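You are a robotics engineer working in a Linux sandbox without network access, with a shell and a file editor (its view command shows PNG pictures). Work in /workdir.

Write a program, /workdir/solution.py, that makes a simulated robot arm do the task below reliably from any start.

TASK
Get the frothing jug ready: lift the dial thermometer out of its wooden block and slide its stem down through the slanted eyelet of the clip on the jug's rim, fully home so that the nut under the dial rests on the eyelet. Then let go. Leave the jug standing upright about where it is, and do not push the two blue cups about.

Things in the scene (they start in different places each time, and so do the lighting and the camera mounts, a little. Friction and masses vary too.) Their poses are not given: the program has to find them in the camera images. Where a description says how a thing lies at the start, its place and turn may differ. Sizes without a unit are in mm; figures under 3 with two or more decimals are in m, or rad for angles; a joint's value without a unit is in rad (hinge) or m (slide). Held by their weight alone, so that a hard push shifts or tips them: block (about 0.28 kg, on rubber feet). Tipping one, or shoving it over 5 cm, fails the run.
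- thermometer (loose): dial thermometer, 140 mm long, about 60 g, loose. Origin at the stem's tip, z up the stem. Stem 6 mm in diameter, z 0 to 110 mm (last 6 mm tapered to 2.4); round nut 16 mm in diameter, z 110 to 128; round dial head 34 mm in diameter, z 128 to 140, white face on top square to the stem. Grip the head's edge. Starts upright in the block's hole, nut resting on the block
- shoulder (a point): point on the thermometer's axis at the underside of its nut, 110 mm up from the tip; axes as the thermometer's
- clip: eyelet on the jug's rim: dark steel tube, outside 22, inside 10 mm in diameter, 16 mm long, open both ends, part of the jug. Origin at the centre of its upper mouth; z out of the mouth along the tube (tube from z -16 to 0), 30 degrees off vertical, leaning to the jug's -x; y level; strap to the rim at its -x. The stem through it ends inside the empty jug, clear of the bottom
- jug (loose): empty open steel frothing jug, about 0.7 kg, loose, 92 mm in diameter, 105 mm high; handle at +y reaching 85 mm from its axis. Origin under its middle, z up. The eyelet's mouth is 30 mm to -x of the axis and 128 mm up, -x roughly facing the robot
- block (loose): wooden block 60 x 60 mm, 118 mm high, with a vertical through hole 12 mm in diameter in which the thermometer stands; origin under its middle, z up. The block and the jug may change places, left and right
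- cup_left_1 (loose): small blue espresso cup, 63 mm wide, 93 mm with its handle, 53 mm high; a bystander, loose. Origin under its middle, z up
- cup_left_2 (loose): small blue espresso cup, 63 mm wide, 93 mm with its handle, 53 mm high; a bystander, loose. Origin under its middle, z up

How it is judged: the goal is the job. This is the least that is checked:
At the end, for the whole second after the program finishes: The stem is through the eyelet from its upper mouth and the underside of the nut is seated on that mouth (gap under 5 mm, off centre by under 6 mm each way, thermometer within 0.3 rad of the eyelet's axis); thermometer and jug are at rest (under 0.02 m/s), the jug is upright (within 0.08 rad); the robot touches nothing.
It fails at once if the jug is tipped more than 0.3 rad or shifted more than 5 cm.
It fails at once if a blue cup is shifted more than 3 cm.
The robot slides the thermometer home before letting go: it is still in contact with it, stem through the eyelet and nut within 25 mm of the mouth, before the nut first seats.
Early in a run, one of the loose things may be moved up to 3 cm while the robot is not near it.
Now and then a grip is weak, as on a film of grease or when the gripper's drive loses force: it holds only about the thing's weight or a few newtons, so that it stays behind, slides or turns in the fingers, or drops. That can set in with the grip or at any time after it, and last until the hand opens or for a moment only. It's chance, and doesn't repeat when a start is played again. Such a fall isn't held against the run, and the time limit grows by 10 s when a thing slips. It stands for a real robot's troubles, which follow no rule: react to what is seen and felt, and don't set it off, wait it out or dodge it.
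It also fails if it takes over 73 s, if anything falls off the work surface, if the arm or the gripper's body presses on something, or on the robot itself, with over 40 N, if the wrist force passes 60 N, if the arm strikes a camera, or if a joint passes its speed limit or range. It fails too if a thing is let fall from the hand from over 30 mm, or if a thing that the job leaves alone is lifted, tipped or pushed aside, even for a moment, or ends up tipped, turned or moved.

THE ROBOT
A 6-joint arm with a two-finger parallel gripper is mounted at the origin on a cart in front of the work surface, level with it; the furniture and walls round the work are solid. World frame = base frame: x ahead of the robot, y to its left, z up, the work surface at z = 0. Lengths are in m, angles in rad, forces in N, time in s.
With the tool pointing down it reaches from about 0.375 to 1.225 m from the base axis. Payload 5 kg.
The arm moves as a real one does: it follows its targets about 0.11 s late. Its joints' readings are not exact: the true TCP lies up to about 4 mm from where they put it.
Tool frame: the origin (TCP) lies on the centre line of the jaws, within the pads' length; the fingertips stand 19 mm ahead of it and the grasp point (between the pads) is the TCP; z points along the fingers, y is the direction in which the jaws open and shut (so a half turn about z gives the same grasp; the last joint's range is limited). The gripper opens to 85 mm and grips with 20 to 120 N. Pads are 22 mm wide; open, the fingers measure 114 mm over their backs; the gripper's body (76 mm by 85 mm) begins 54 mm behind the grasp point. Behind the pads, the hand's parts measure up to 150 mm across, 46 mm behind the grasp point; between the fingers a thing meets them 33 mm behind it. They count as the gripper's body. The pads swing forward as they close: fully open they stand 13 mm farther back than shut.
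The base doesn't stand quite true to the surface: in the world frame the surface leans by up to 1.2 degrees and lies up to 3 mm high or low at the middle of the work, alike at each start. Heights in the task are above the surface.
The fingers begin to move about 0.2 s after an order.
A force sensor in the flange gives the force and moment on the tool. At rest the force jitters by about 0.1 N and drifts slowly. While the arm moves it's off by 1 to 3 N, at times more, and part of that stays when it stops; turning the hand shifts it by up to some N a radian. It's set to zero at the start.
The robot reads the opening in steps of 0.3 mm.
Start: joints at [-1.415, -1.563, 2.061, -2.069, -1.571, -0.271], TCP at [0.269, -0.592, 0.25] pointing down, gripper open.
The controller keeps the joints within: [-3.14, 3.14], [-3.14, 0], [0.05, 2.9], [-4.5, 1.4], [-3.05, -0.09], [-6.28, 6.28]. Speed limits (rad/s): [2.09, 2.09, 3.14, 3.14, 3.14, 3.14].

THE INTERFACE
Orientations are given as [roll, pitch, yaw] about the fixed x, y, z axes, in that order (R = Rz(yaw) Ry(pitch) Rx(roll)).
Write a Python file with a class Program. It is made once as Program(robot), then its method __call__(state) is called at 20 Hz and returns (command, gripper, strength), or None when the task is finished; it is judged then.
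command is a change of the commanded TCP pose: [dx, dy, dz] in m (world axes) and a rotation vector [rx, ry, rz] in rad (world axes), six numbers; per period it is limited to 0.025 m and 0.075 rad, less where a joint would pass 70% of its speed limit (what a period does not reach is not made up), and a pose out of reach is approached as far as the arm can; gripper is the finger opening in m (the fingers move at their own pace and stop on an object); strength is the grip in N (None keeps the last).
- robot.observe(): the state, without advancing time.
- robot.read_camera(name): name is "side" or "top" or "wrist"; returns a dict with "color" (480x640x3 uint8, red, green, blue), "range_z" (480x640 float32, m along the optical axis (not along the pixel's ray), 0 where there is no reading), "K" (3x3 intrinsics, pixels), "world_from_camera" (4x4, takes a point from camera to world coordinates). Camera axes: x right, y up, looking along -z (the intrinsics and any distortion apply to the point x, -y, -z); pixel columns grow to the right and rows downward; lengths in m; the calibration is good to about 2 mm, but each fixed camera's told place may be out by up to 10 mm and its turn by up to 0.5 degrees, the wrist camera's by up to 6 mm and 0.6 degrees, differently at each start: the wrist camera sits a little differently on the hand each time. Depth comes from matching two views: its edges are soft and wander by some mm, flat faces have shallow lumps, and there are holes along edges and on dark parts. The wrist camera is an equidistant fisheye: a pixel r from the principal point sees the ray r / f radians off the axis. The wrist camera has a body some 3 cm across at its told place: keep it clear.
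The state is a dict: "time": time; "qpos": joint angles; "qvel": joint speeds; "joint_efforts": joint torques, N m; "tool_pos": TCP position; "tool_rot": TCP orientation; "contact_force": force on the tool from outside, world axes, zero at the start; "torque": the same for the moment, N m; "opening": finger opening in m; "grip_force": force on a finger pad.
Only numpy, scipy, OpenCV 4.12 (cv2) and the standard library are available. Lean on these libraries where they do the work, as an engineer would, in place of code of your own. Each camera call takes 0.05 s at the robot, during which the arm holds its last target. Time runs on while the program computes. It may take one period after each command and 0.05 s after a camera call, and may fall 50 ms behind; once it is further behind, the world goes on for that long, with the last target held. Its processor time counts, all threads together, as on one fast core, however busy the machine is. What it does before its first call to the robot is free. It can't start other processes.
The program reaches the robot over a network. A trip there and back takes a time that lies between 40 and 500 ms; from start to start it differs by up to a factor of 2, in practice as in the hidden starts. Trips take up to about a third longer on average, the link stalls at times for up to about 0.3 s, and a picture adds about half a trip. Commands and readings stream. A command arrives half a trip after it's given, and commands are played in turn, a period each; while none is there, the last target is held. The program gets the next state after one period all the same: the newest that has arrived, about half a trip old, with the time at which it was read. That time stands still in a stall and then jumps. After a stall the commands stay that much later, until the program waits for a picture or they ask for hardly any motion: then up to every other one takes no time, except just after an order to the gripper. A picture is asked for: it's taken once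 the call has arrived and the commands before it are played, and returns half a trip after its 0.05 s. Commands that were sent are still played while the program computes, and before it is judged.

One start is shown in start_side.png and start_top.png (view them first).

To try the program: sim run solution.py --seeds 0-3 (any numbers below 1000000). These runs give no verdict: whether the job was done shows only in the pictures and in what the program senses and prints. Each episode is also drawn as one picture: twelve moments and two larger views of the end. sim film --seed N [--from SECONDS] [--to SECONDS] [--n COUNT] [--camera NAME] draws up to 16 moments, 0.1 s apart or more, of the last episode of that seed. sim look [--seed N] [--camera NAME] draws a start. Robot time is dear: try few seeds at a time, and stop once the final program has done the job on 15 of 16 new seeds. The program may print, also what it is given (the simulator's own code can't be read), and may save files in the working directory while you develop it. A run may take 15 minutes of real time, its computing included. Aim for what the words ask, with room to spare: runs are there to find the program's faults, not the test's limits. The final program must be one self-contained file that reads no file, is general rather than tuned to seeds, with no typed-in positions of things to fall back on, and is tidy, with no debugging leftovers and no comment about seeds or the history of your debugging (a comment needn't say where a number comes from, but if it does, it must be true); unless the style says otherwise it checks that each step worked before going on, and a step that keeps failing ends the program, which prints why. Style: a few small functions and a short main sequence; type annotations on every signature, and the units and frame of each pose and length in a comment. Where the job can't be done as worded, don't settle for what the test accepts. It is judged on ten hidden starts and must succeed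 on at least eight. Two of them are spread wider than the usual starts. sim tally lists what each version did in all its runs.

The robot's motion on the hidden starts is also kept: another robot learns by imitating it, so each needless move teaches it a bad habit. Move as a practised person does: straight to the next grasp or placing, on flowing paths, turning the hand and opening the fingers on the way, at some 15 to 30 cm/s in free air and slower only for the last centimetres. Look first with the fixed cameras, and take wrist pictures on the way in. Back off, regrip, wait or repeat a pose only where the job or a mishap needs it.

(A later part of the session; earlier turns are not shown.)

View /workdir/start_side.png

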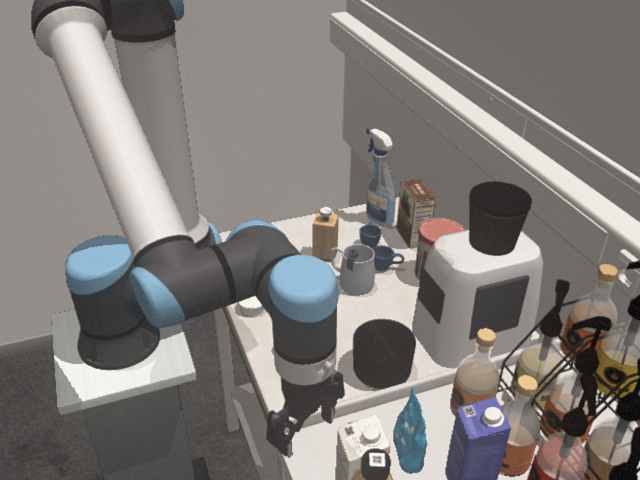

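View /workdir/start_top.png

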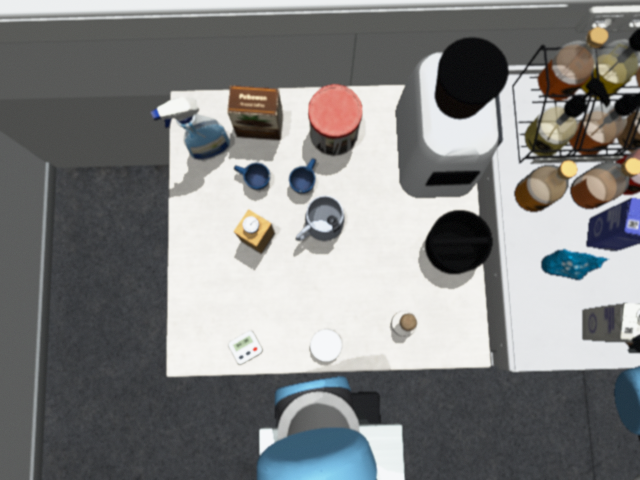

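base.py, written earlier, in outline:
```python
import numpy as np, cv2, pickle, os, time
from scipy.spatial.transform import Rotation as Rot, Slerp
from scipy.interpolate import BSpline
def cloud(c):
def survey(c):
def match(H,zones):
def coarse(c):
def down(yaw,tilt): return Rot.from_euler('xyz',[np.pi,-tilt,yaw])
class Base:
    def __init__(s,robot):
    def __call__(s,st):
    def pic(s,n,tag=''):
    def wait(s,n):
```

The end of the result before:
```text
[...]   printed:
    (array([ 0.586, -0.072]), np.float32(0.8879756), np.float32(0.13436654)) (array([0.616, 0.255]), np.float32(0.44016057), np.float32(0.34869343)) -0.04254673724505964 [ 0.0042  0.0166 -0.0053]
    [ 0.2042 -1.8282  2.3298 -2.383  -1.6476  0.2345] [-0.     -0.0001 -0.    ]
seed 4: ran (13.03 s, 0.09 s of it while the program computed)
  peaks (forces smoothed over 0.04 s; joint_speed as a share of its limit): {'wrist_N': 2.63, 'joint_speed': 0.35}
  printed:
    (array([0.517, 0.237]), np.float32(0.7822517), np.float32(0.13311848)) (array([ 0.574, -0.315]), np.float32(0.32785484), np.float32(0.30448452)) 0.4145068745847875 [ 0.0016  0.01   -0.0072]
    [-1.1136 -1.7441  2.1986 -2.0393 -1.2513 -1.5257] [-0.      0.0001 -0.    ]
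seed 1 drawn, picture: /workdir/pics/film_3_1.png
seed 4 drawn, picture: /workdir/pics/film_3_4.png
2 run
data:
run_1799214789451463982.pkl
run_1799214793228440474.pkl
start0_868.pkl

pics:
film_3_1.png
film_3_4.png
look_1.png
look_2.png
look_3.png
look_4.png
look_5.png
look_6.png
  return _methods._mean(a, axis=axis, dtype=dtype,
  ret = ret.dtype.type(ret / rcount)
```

```bash
cd /workdir; cat > show.py <<'E'
import sys,glob,pickle,cv2,numpy as np
fs=sorted(glob.glob('data/run_*'));rows=[]
for i in eval(sys.argv[1]):
    pics,log=pickle.load(open(fs[i],'rb'))
    ps=[p for p in pics if p['tag'] in sys.argv[2].split(',') and p['name']=='wrist']
    rows.append(np.hstack([p['color'][...,::-1] for p in ps]))
    if len(sys.argv)>3:
        o=[]
        for p in ps:
            z=p['range_z'];c=cv2.applyColorMap((np.clip((z-.08)/.35,0,1)*255).astype('u1'),cv2.COLORMAP_TURBO);c[z==0]=0;o.append(c)
        rows.append(np.hstack(o))
w=max(r.shape[1] for r in rows)
cv2.imwrite('m.png',np.vstack([np.pad(r,((0,0),(0,w-r.shape[1]),(0,0))) for r in rows]))
E
python3 show.py 0,1 hover,hover60,jug d
python3 -c "
from base import *;import glob
o=[]
cs=[pickle.load(open(glob.glob('data/start0*')[0],'rb'))['top']]+[pickle.load(open(f,'rb'))[0][1] for f in sorted(glob.glob('data/run_*'))]
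for c in cs:
    H,pl=survey(c);im=cv2.applyColorMap((np.clip((H+.02)/.2,0,1)*255).astype('u1'),cv2.COLORMAP_TURBO);im[H<-.5]=0;o.append(im[::-1,::-1])
cv2.imwrite('m2.png',cv2.resize(np.hstack(o),None,fx=2.3,fy=2.3,interpolation=0))
for f in sorted(glob.glob('data/run_*')):
    pics,log=pickle.load(open(f,'rb'))
    for p in pics: print(p['name'],p['tag'],p['st']['time'],p['world_from_camera'][:3,3],p['st']['tool_pos'],p['st']['opening'])
"
```

View /workdir/m.png

View /workdir/m2.png

```text
wrist start 0.175 [ 0.2813 -0.6746  0.3744] [ 0.2691 -0.5917  0.2503] 0.085408
top  0.4083 [0.3162 0.0174 1.389 ] [ 0.2691 -0.5917  0.2503] 0.085408
wrist hover0 4.325 [ 0.6883 -0.0999  0.3115] [ 0.5859 -0.072   0.2042] 0.084864
wrist hover 4.8667 [ 0.6885 -0.0996  0.3096] [ 0.586 -0.072  0.204] 0.084864
top  5.1 [0.3162 0.0174 1.389 ] [ 0.586 -0.072  0.204] 0.084864
side  5.3333 [ 0.0236 -1.2306  1.0728] [ 0.586 -0.072  0.204] 0.084864
wrist hover60 6.2667 [ 0.6885 -0.0996  0.3096] [ 0.586 -0.072  0.204] 0.060112
wrist jug 8.8 [0.5355 0.2352 0.4218] [0.4991 0.26   0.2787] 0.034
wrist start 0.1833 [ 0.2813 -0.6746  0.3744] [ 0.2691 -0.5917  0.2503] 0.085408
top  0.4333 [0.3192 0.0151 1.3838] [ 0.2691 -0.5917  0.2503] 0.085408
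wrist hover0 5.825 [0.6211 0.2572 0.311 ] [0.5169 0.237  0.2041] 0.084864
wrist hover 6.375 [0.6211 0.2575 0.3096] [0.517 0.237 0.204] 0.084864
top  6.6167 [0.3192 0.0151 1.3838] [0.517 0.237 0.204] 0.084864
side  6.8667 [ 0.0124 -1.2307  1.0734] [0.517 0.237 0.204] 0.084864
wrist hover60 7.8083 [0.6211 0.2575 0.3096] [0.517 0.237 0.204] 0.060112
wrist jug 11.6667 [ 0.5105 -0.3683  0.4218] [ 0.4669 -0.3621  0.2787] 0.034
```

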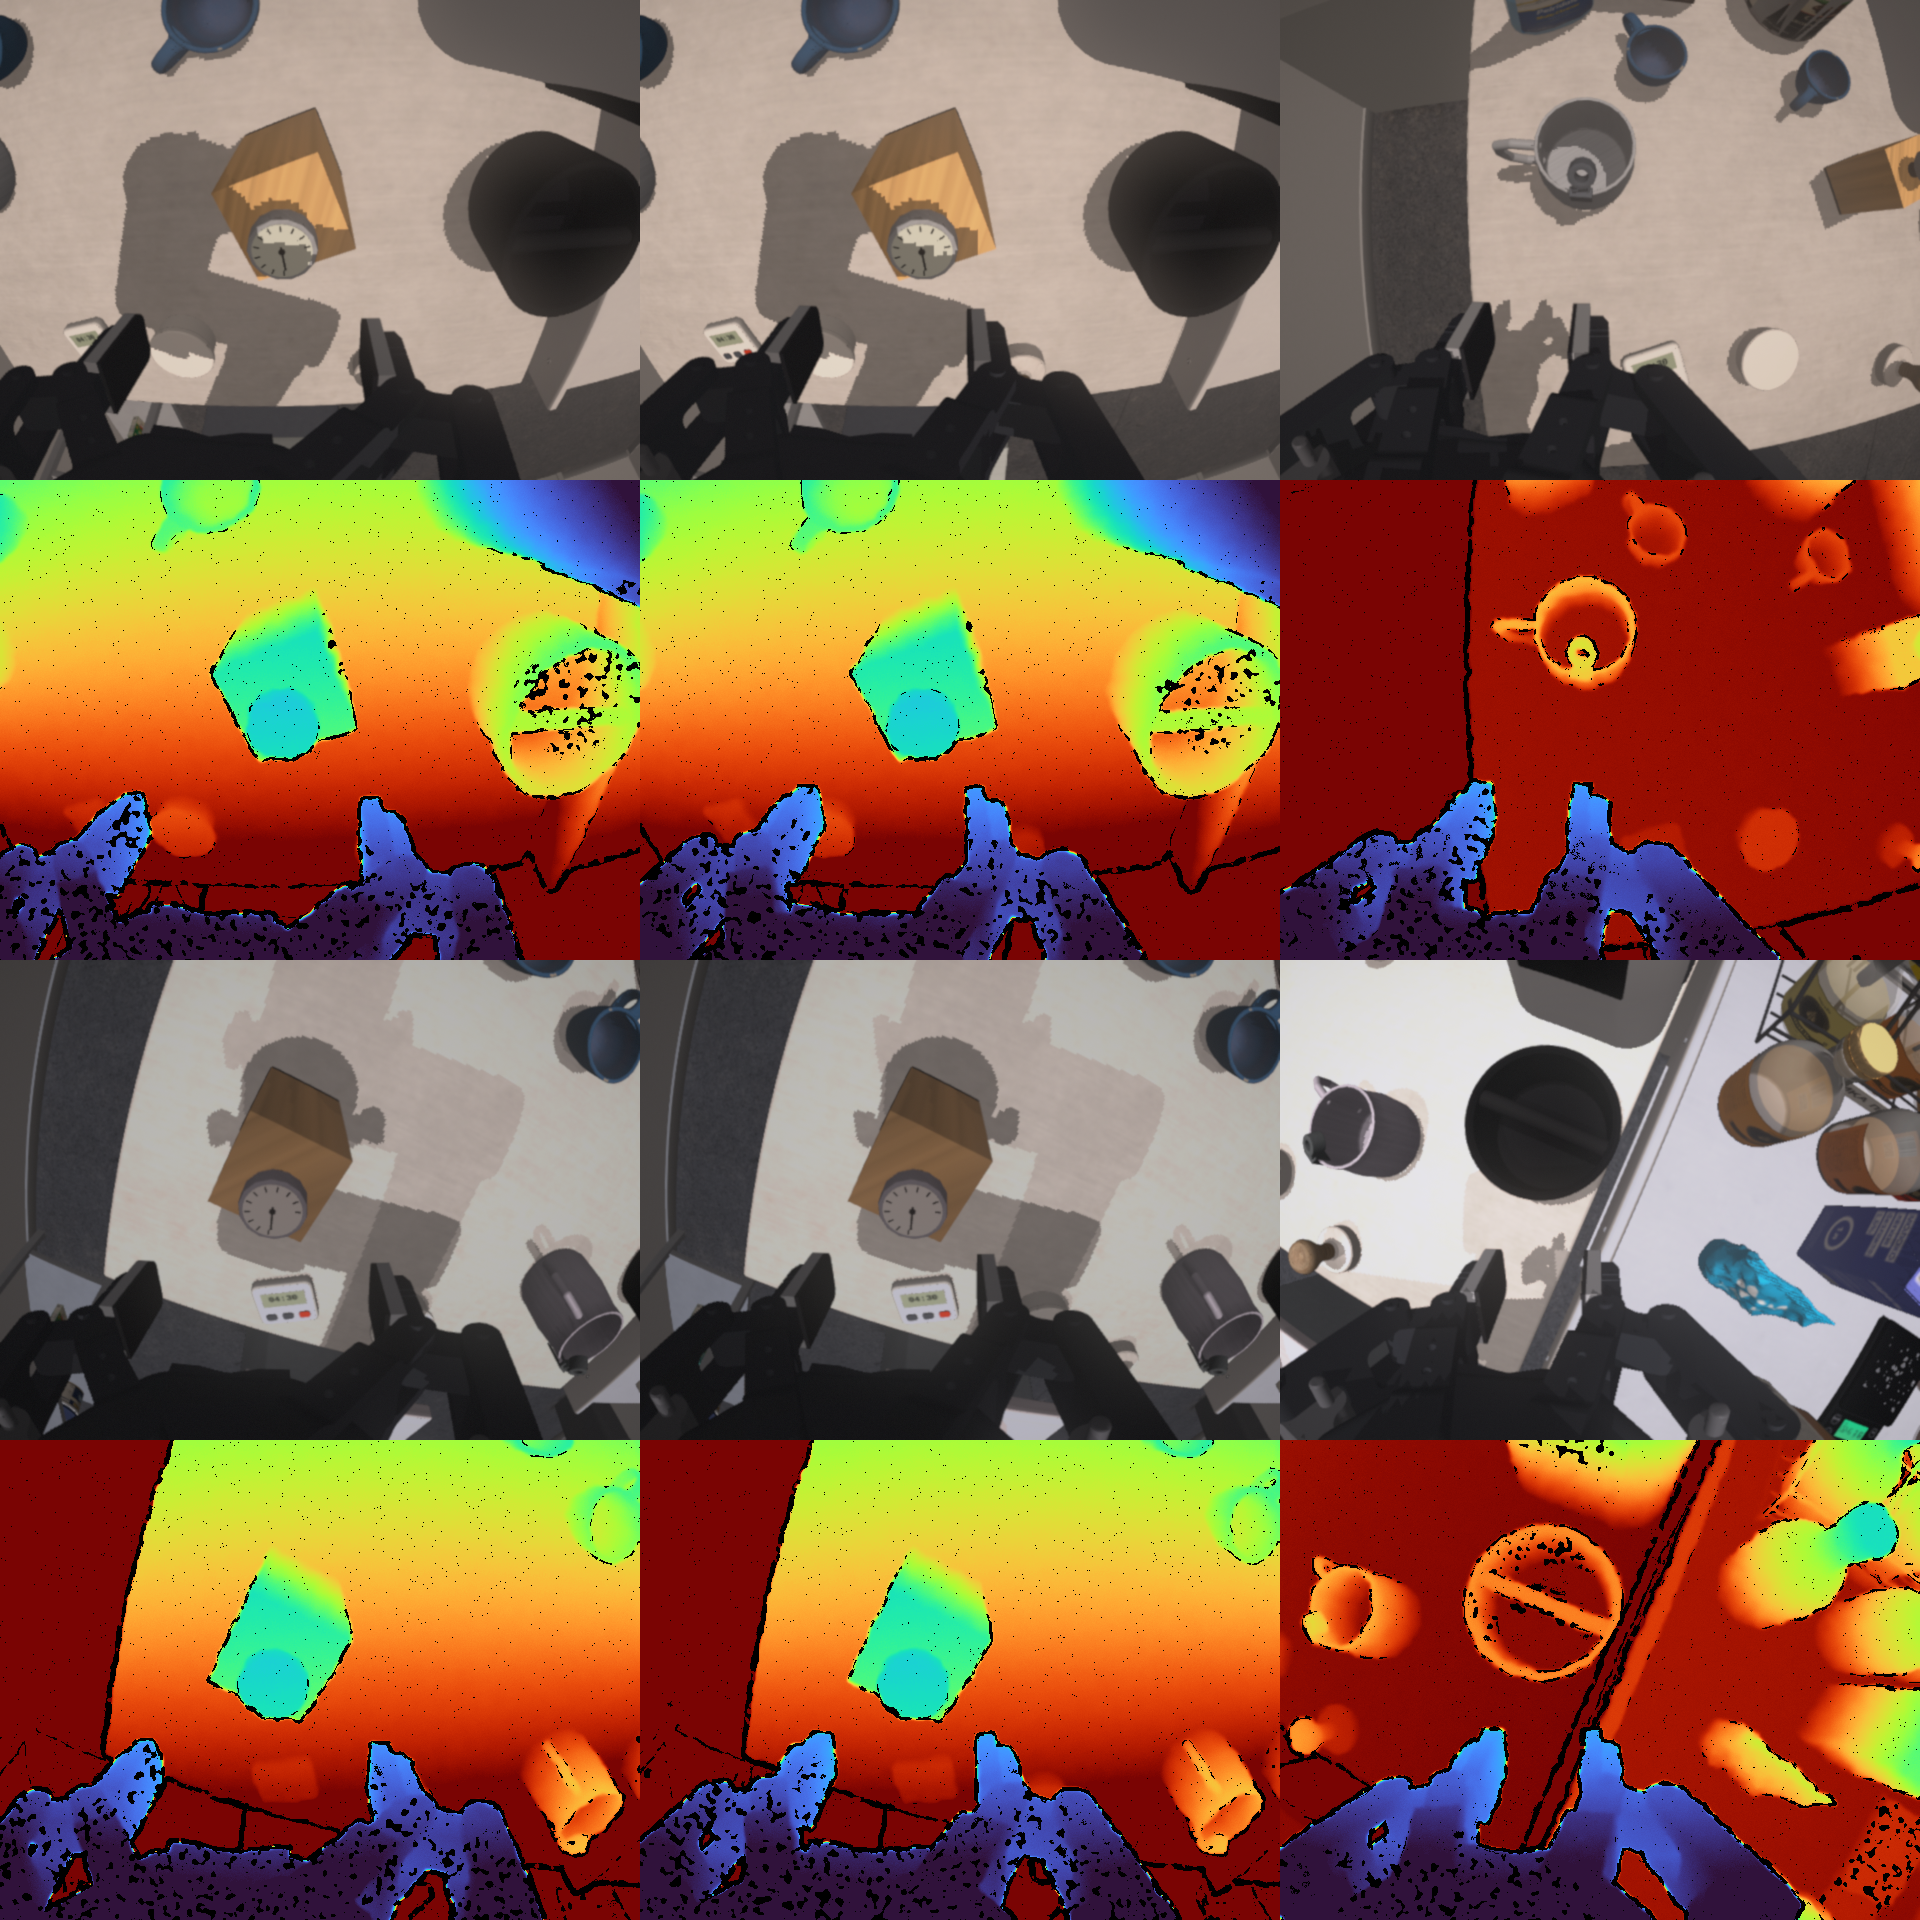

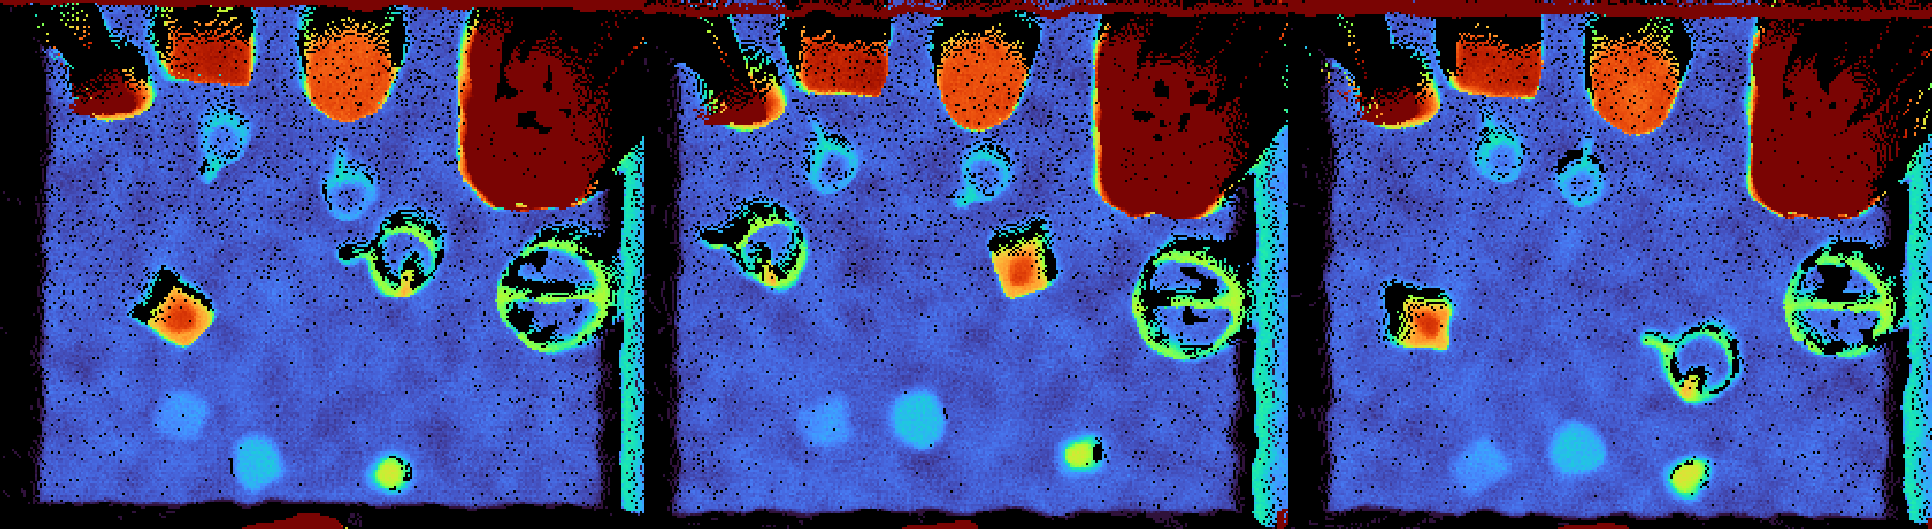

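```bash
cd /workdir; cat > u.py <<'E'
from base import *
import glob
def load(i): return pickle.load(open(sorted(glob.glob('data/run_*'))[i],'rb'))
def rays(K):
    v,u=np.mgrid[:480,:640];x=(u-K[0,2])/K[0,0];y=(v-K[1,2])/K[1,1];t=np.hypot(x,y)+1e-9;s=np.tan(t)/t
    return np.stack([x*s,-y*s,-np.ones_like(x)],-1)
def T_of(st):
    T=np.eye(4);T[:3,:3]=Rot.from_euler('xyz',st['tool_rot']).as_matrix();T[:3,3]=st['tool_pos'];return T
def tf(T,P): return P@T[:3,:3].T+T[:3,3]
def scat(P,a,b,lo,size=.12,px=640,c=None):
    im=np.zeros((px,px,3),'u1')
    for g in np.arange(-1,1,.01):
        for k in (0,1):
            q=int(round((g-lo[k])/size*px))
            if 0<=q<px:
                if k: im[px-1-q]=90 if abs(g)<1e-6 else 40
                else: im[:,q]=90 if abs(g)<1e-6 else 40
    ij=((P[:,[a,b]]-lo)/size*px).round().astype(int);ok=((ij>=0)&(ij<px)).all(1)
    col=np.full((len(P),3),255) if c is None else cv2.applyColorMap((np.clip(c,0,1)*255).astype('u1')[:,None],cv2.COLORMAP_TURBO)[:,0]
    im[px-1-ij[ok,1],ij[ok,0]]=col[ok];return im
E
cat > a.py <<'E'
from u import *
rows=[]
for i in (0,1):
    pics,log=load(i);M=np.linalg.inv(T_of(pics[0]['st']))@pics[0]['world_from_camera'];print(M)
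    p=[p for p in pics if p['tag']=='hover60'][0];z=p['range_z'];P=tf(M,(rays(p['K'])*z[...,None])[z>0]);P=P[(P[:,2]<.04)&(P[:,2]>-.03)]
    rows.append(np.hstack([scat(P,1,0,[-.06,-.06],c=(P[:,2]+.03)/.06),scat(P,1,2,[-.06,-.06],c=(P[:,0]+.02)/.04),scat(P[abs(P[:,1])<.037],0,2,[-.06,-.06],c=(P[abs(P[:,1])<.037,1]+.04)/.08)]))
    p=[p for p in pics if p['tag']=='hover'][0];z=p['range_z'];P=tf(p['world_from_camera'],(rays(p['K'])*z[...,None])[z>0]);c=p['st']['tool_pos']-[0,0,.07];P=P-c;P=P[np.linalg.norm(P,axis=1)<.05]
    if i==0: rows.append(np.hstack([scat(P,1,0,[-.05,-.05],.1,c=(P[:,2]+.02)/.05),scat(P,1,2,[-.05,-.05],.1),scat(P,0,2,[-.05,-.05],.1)]))
cv2.imwrite('m.png',np.vstack(rows))
pics,log=load(0);p=pics[-1];z=p['range_z'];P=tf(p['world_from_camera'],(rays(p['K'])*z[...,None])[z>0])-[.616,.255,.1];P=P[np.linalg.norm(P,axis=1)<.1];Q=P[abs(P[:,1])<.015]
c=cv2.applyColorMap((np.clip((z-.27)/.1,0,1)*255).astype('u1'),cv2.COLORMAP_TURBO);c[z==0]=0
f=lambda im:cv2.resize(im[80:240,210:370],None,fx=4,fy=4,interpolation=0)
cv2.imwrite('m2.png',np.vstack([np.hstack([scat(P,1,0,[-.06,-.06],c=(P[:,2]+.02)/.06),scat(Q,0,2,[-.06,-.06])]),np.hstack([f(p['color'][...,::-1]),f(c)])]))
E
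python3 a.py
```

View /workdir/m.png

View /workdir/m2.png

```text
[[ 0.0006  0.949   0.3152  0.0805]
 [ 1.     -0.0006 -0.0003  0.0232]
 [-0.0001  0.3152 -0.949  -0.1241]
 [ 0.      0.      0.      1.    ]]
[[ 0.0006  0.949   0.3152  0.0805]
 [ 1.     -0.0006 -0.0003  0.0232]
 [-0.0001  0.3152 -0.949  -0.124 ]
 [ 0.      0.      0.      1.    ]]
```

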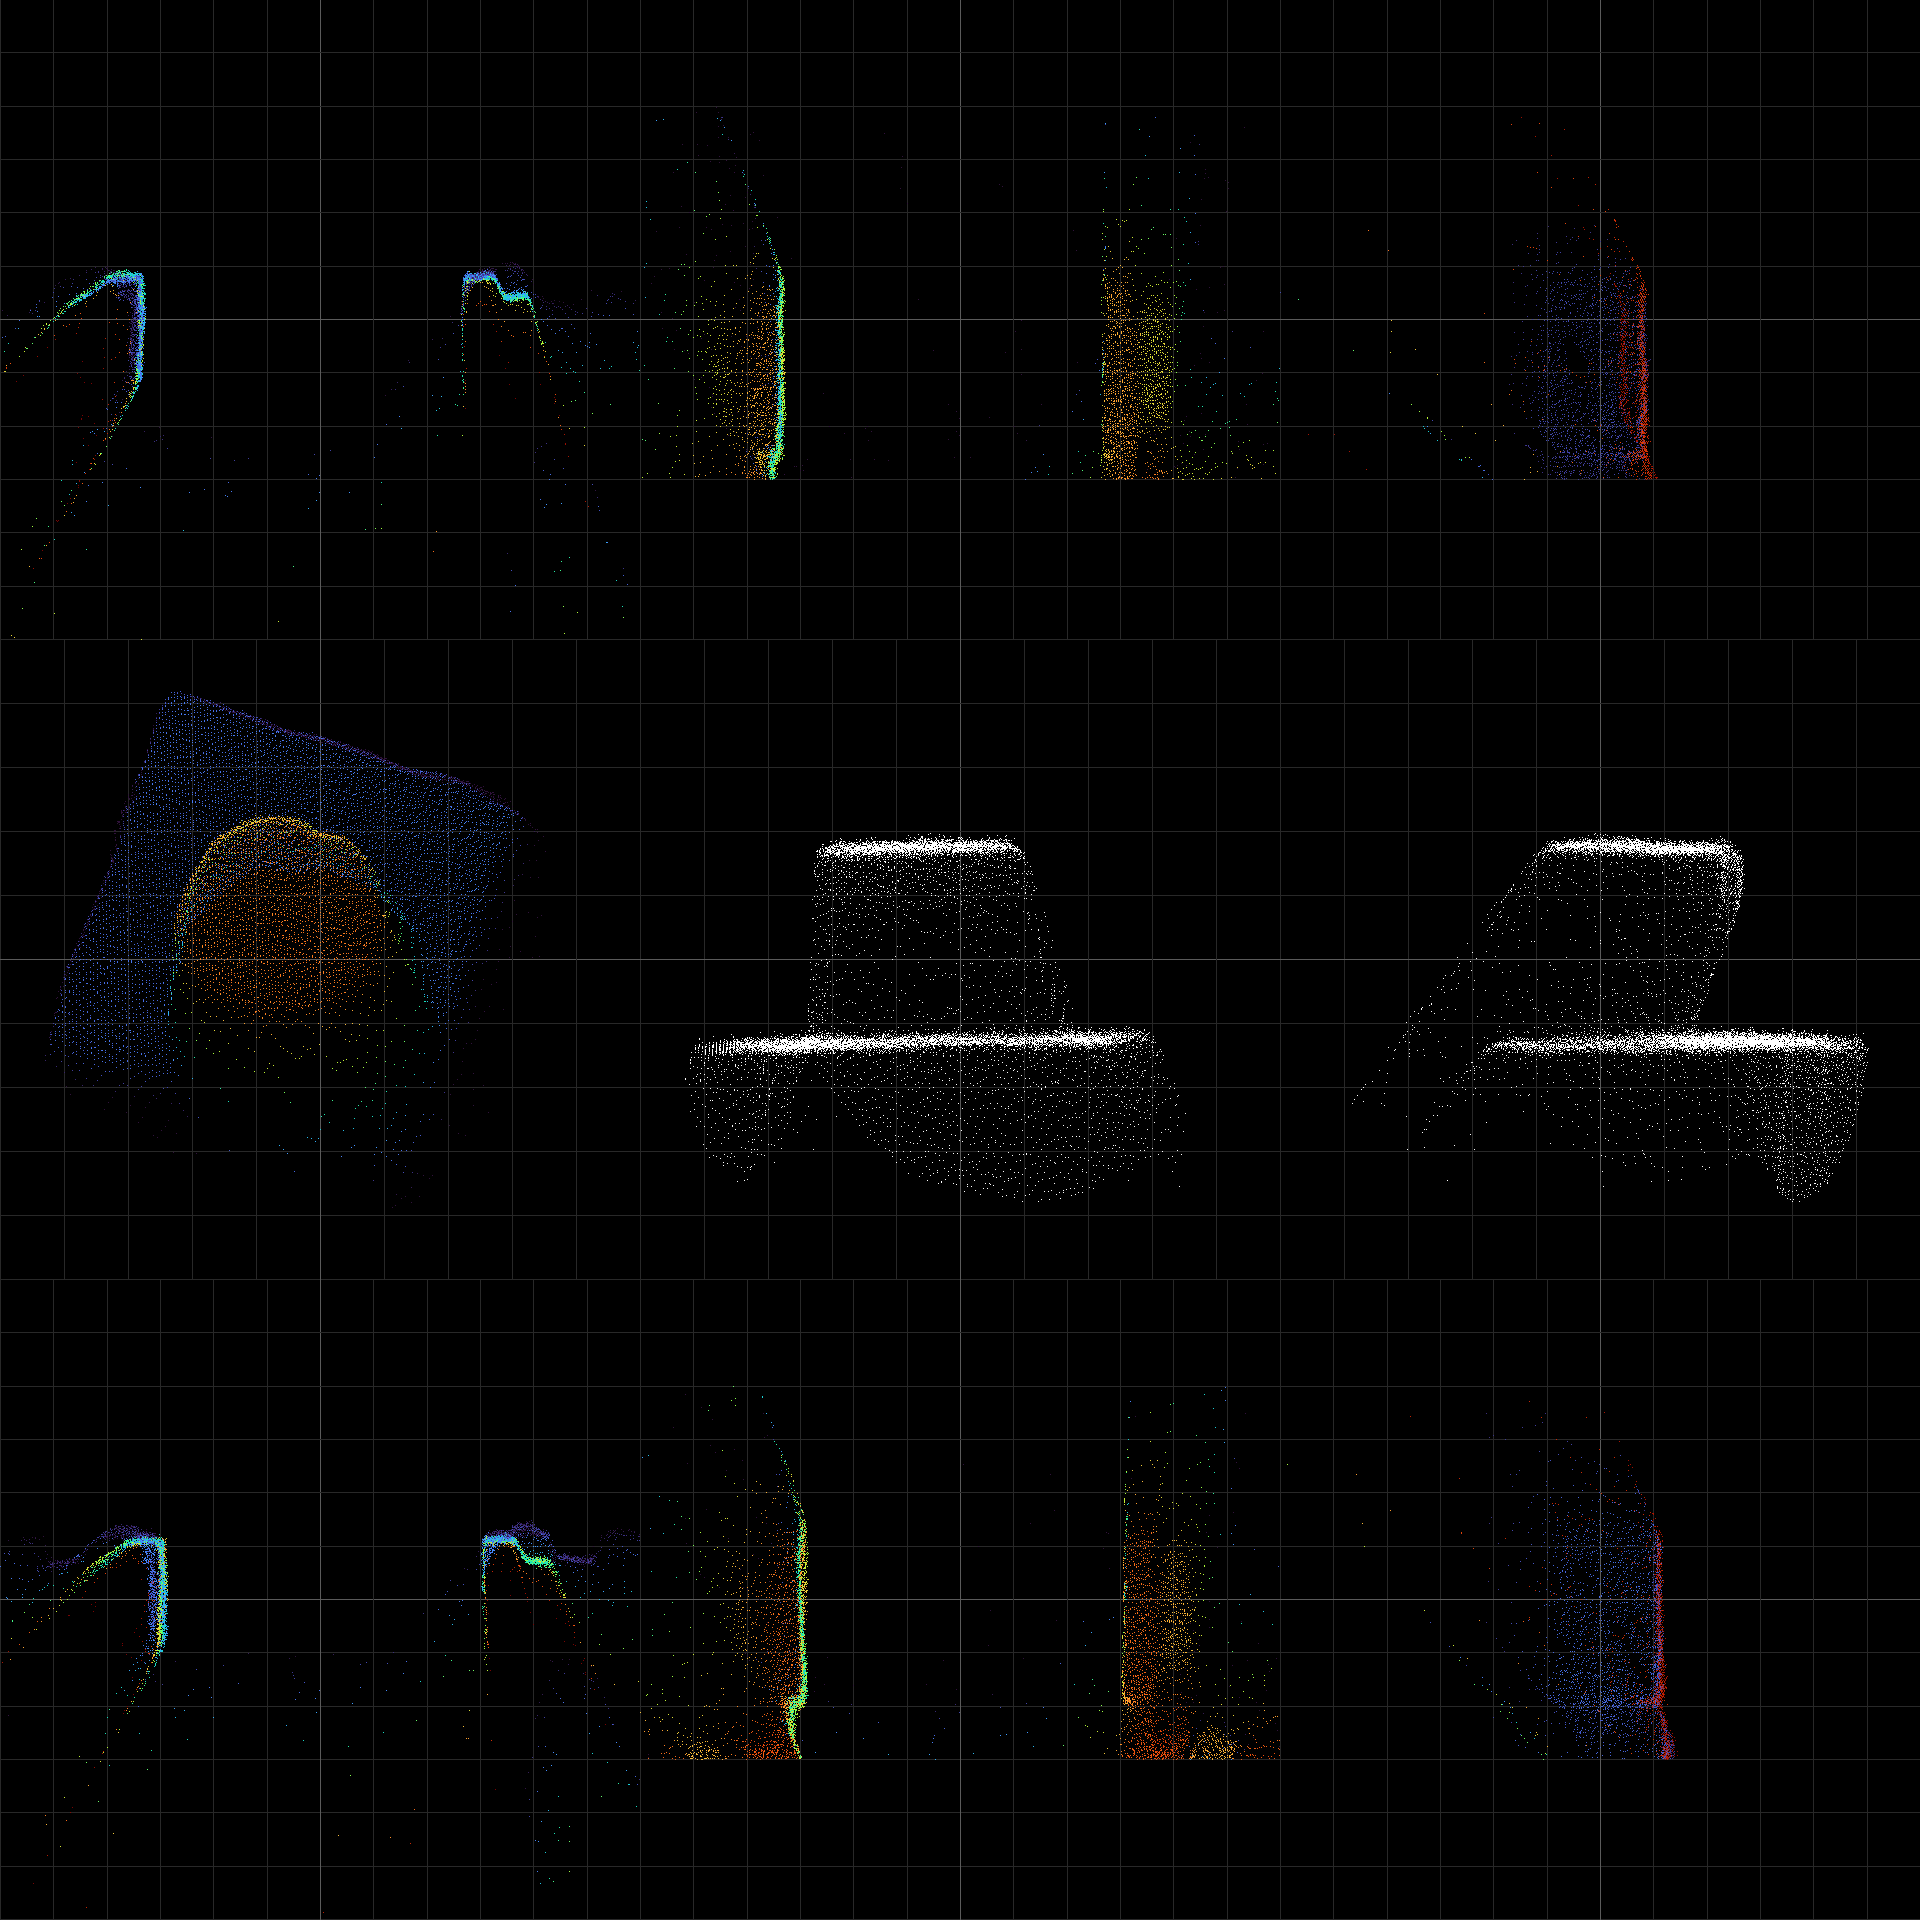

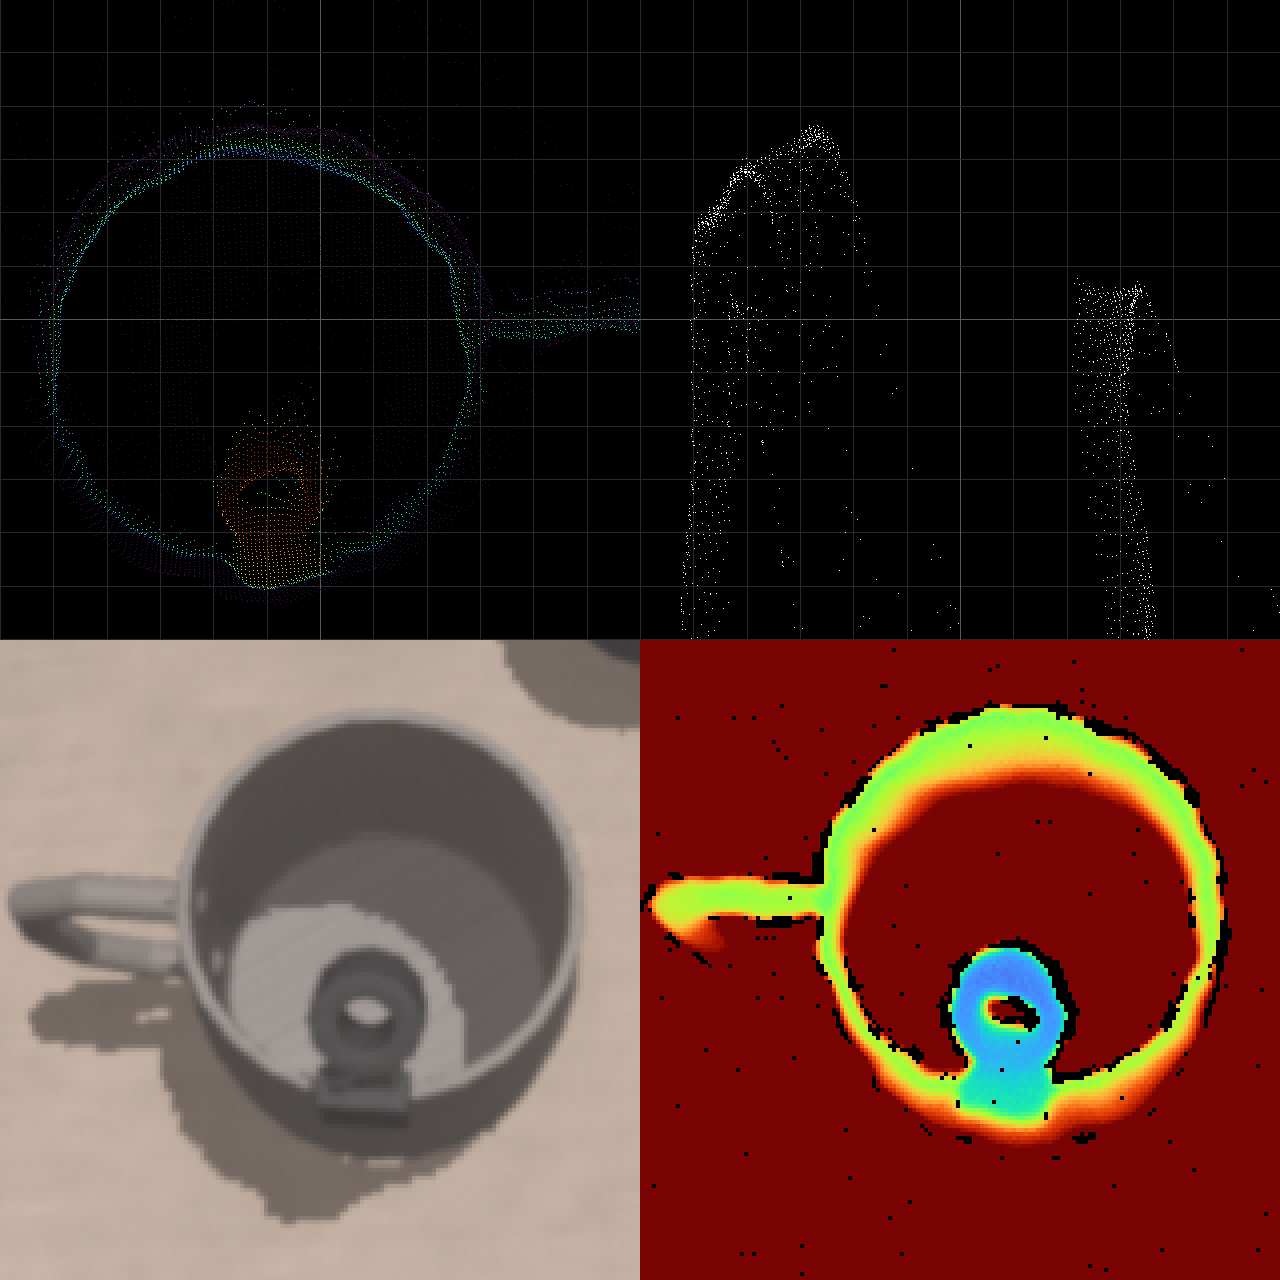

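```bash
cd /workdir; cat > per.py <<'E'
from scipy.optimize import least_squares
def rays(K):
    v,u=np.mgrid[:480,:640];x=(u-K[0,2])/K[0,0];y=(v-K[1,2])/K[1,1];t=np.hypot(x,y)+1e-9;s=np.tan(t)/t
    return np.stack([x*s,-y*s,-np.ones_like(x)],-1)
def T_of(st):
    T=np.eye(4);T[:3,:3]=Rot.from_euler('xyz',st['tool_rot']).as_matrix();T[:3,3]=st['tool_pos'];return T
def tf(T,P): return P@T[:3,:3].T+T[:3,3]
def wcloud(p,g=4):
    z=p['range_z'];sp=cv2.morphologyEx(cv2.medianBlur(z,3),cv2.MORPH_GRADIENT,np.ones((3,3)))
    return (rays(p['K'])*z[...,None])[(z>0)&(sp<2*g*z/p['K'][0,0])]
def mode(v,w):
    s=np.sort(v);n=np.searchsorted(s,s+w)-np.arange(len(s));i=n.argmax();return s[i:i+n[i]].mean()
def calib(p,M,op):
    P=tf(M,wcloud(p,6));P=P[(abs(P[:,0])<.025)&(abs(P[:,2]+.005)<.025)&(abs(abs(P[:,1])-op/2)<.02)]
    Q=P[abs(P[:,2]+.012)<.01]
    y=mode(Q[Q[:,1]<0,1],.0015)+op/2
    pad=lambda A:(abs(abs(A[:,1]-y)-op/2-.003)<.003)
    x=mode(Q[pad(Q),0],.0015)
    z=np.percentile(P[pad(P)&(abs(P[:,0]-x)<.0012),2],98)
    return np.array([x-.011,y,z-.006]), np.percentile(Q[Q[:,1]>0,1],3)-op/2
def jugmatch(H):
    r=np.hypot(*np.mgrid[-25:26,-25:26])*CELL
    def fr(r0,r1,h0,h1):
        k=((r>=r0)&(r<=r1)).astype('f4');k/=k.sum()
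        return cv2.filter2D(((H>h0)&(H<h1)).astype('f4'),-1,k)/np.maximum(cv2.filter2D((H>-.5).astype('f4'),-1,k),.4)
    S=fr(.035,.046,.06,.135)*(1-fr(0,.02,.07,1))*(1-fr(.054,.075,.065,1))**3*np.minimum(fr(.02,.045,.11,.145)/.04,1)
    S=cv2.GaussianBlur(S,(0,0),1)
    ij=np.unravel_index(S.argmax(),N);S2=S.copy();S2[max(ij[0]-15,0):ij[0]+15,max(ij[1]-15,0):ij[1]+15]=0
    c=LO+np.array(ij)*CELL
    xy=np.argwhere((H>.065)&(H<.125))*CELL+LO-c;r=np.hypot(*xy.T);hd=xy[(r>.055)&(r<.085)&(xy[:,1]>0)]
    return c,np.median(np.arctan2(hd[:,1],hd[:,0]))-np.pi/2,S.max(),S2.max()
def dial(P,g):
    Q=P[(np.hypot(*(P-g)[:,:2].T)<.06)&(abs(P[:,2]-g[2])<.014)]
    z=mode(Q[:,2],.003);Q=Q[Q[:,2]>z-.002];c=np.median(Q,0);Q=Q[np.hypot(*(Q-c)[:,:2].T)<.022]
    (x,y),r=cv2.minEnclosingCircle(Q[:,:2].astype('f4')*1000)
    return np.array([x/1000,y/1000,z]),r,Q.mean(0)
E
cat > a.py <<'E'
exec(open('u.py').read());exec(open('per.py').read())
ds=[pickle.load(open(glob.glob('data/start0*')[0],'rb'))]
for i in (0,1):
    pics,log=load(i);ds.append(dict(top=pics[1],wrist=pics[0],st=pics[0]['st'],h=pics[3]))
for d in ds:
    M=np.linalg.inv(T_of(d['st']))@d['wrist']['world_from_camera']
    print(calib(d['wrist'],M,.0854),jugmatch(survey(d['top'])[0]))
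    if 'h' in d:
        p=d['h'];print('  ',calib(p,M,.0849),dial(tf(p['world_from_camera'],wcloud(p)),p['st']['tool_pos']-[0,0,.056]))
E
python3 a.py
cat base.py per.py > e2.py; cat >> e2.py <<'E'
class Program(Base):
    def main(s):
        p=s.pic('wrist','start');M=np.linalg.inv(T_of(s.st))@p['world_from_camera'];off,_=calib(p,M,s.st['opening']);M2=M.copy();M2[:3,3]-=off;FIX=np.linalg.inv(M)@M2
        t=s.pic('top');b,_,_,pl=coarse(t);j,yaw,*sc=jugmatch(survey(t)[0]);print(off,b,j,yaw,sc,pl)
        al=.25
        h=np.r_[b[0],.142+pl@[*b[0],1]];R=down(yaw,-al);up=np.array([-pl[0],-pl[1],1.]);s.g=.065;s.f=50
        yield from s.move([s.p+[.04,.1,.08],[.45,-.25,.33],h+up*.15,h+up*.055],R)
        p=s.pic('wrist','hover');c,r,m=dial(tf(p['world_from_camera']@FIX,wcloud(p)),h+[0,0,.006]);print(c,r,m,h)
        h=c-up*.005
        yield from s.move([h+up*.03,h],R,.1)
        s.g=.0;yield from s.wait(18);s.pic('wrist','grip');print(s.st['opening'],s.st['grip_force'],s.st['contact_force'])
        Rj=Rot.from_euler('z',yaw);m=np.r_[j,pl@[*j,1]]+Rj.apply([-.03,0,.128]);ax=Rj.apply([-.5,0,.866])
        yield from s.move([h+up*.14],R,.2)
        yield from s.move([m+ax*.174],down(yaw,.524-al))
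        s.pic('wrist','jug');print(s.st['qpos'],s.st['opening'])
        yield from s.move([m+ax*.154],down(yaw,.524-al))
        s.pic('wrist','jug2')
E
sim run e2.py --seeds 2-4; python3 show.py 2,3,4 grip,jug,jug2
```

View /workdir/m.png

```text
(array([-0.0039,  0.0024, -0.0094]), np.float64(0.002057516734033961)) (array([ 0.601, -0.108]), np.float64(nan), np.float32(0.2091464), np.float32(0.11952067))
(array([-0.0029, -0.0036, -0.0099]), np.float64(-0.0034303651000574253)) (array([0.613, 0.252]), np.float64(-0.08148560880033928), np.float32(0.23527186), np.float32(0.1477374))
   (array([-0.0026, -0.0036, -0.0093]), np.float64(-0.003379049686701892)) (array([ 0.5919, -0.0783,  0.1515]), 16.58835792541504, array([ 0.5932, -0.0784,  0.1514]))
(array([ 0.0002,  0.0002, -0.0032]), np.float64(0.0005084269469908254)) (array([ 0.466, -0.117]), np.float64(-0.4048917862850836), np.float32(0.14380382), np.float32(0.1308418))
   (array([ 0.    ,  0.0001, -0.0032]), np.float64(0.0005249832491244569)) (array([0.5212, 0.2373, 0.1481]), 16.711143493652344, array([0.5228, 0.2379, 0.1481]))
seed 2: ran (11.82 s, 0.12 s of it while the program computed)
  peaks (forces smoothed over 0.04 s; joint_speed as a share of its limit): {'wrist_N': 33.53, 'joint_speed': 0.45}
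  printed:
    [-0.0051  0.0009 -0.0074] (array([0.496, 0.261]), np.float32(0.9386535), np.float32(0.1492345)) [0.439 0.276] -1.4151440315040646 [np.float32(0.13786711), np.float32(0.13023748)] [ 0.0115  0.0142 -0.0003]
    [0.4851 0.265  0.1456] 16.826581954956055 [0.4851 0.2633 0.1456] [0.496  0.261  0.1511]
    0.03264 54.3002692513528 [-12.6133  -7.7116  29.5914]
    [ 0.479  -1.6902  2.1045 -1.9245 -1.741   1.8995] 0.032368
seed 3: ran (12.0 s, 0.12 s of it while the program computed)
  peaks (forces smoothed over 0.04 s; joint_speed as a share of its limit): {'wrist_N': 24.92, 'joint_speed': 0.36}
  printed:
    [-0.0003  0.0004 -0.0099] (array([ 0.526, -0.039]), np.float32(0.84118795), np.float32(0.14276896)) [0.544 0.249] -0.4636476090008068 [np.float32(0.6624564), np.float32(0.13003896)] [ 0.0024  0.0056 -0.002 ]
    [ 0.5233 -0.0268  0.143 ] 16.624696731567383 [ 0.5252 -0.028   0.143 ] [ 0.526 -0.039  0.141]
    0.03264 50.40692837443203 [ 4.3661  9.0293 21.2535]
    [ 0.2767 -1.8579  2.3007 -2.1757 -1.7182  0.728 ] 0.032368
seed 4: ran (12.74 s, 0.12 s of it while the program computed)
  peaks (forces smoothed over 0.04 s; joint_speed as a share of its limit): {'wrist_N': 27.81, 'joint_speed': 0.39}
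  printed:
    [ 0.0002  0.0002 -0.0032] (array([0.517, 0.237]), np.float32(0.7822517), np.float32(0.13311848)) [ 0.466 -0.117] -0.4048917862850836 [np.float32(0.14380382), np.float32(0.1308418)] [ 0.0016  0.01   -0.0072]
    [0.5197 0.2383 0.1454] 16.823806762695312 [0.5212 0.2372 0.1453] [0.517 0.237 0.138]
    0.032368 56.132581834554 [ 7.0331  1.5859 14.9251]
    [-0.7021 -2.3322  2.5419 -2.0183 -1.4982 -0.2882] 0.032096
seed 2 drawn, picture: /workdir/pics/film_6_2.png
seed 3 drawn, picture: /workdir/pics/film_6_3.png
seed 4 drawn, picture: /workdir/pics/film_6_4.png
3 run
numpy/_core/fromnumeric.py:3860: RuntimeWarning: Mean of empty slice.
  return _methods._mean(a, axis=axis, dtype=dtype,
numpy/_core/_methods.py:144: RuntimeWarning: invalid value encountered in scalar divide
  ret = ret.dtype.type(ret / rcount)
```

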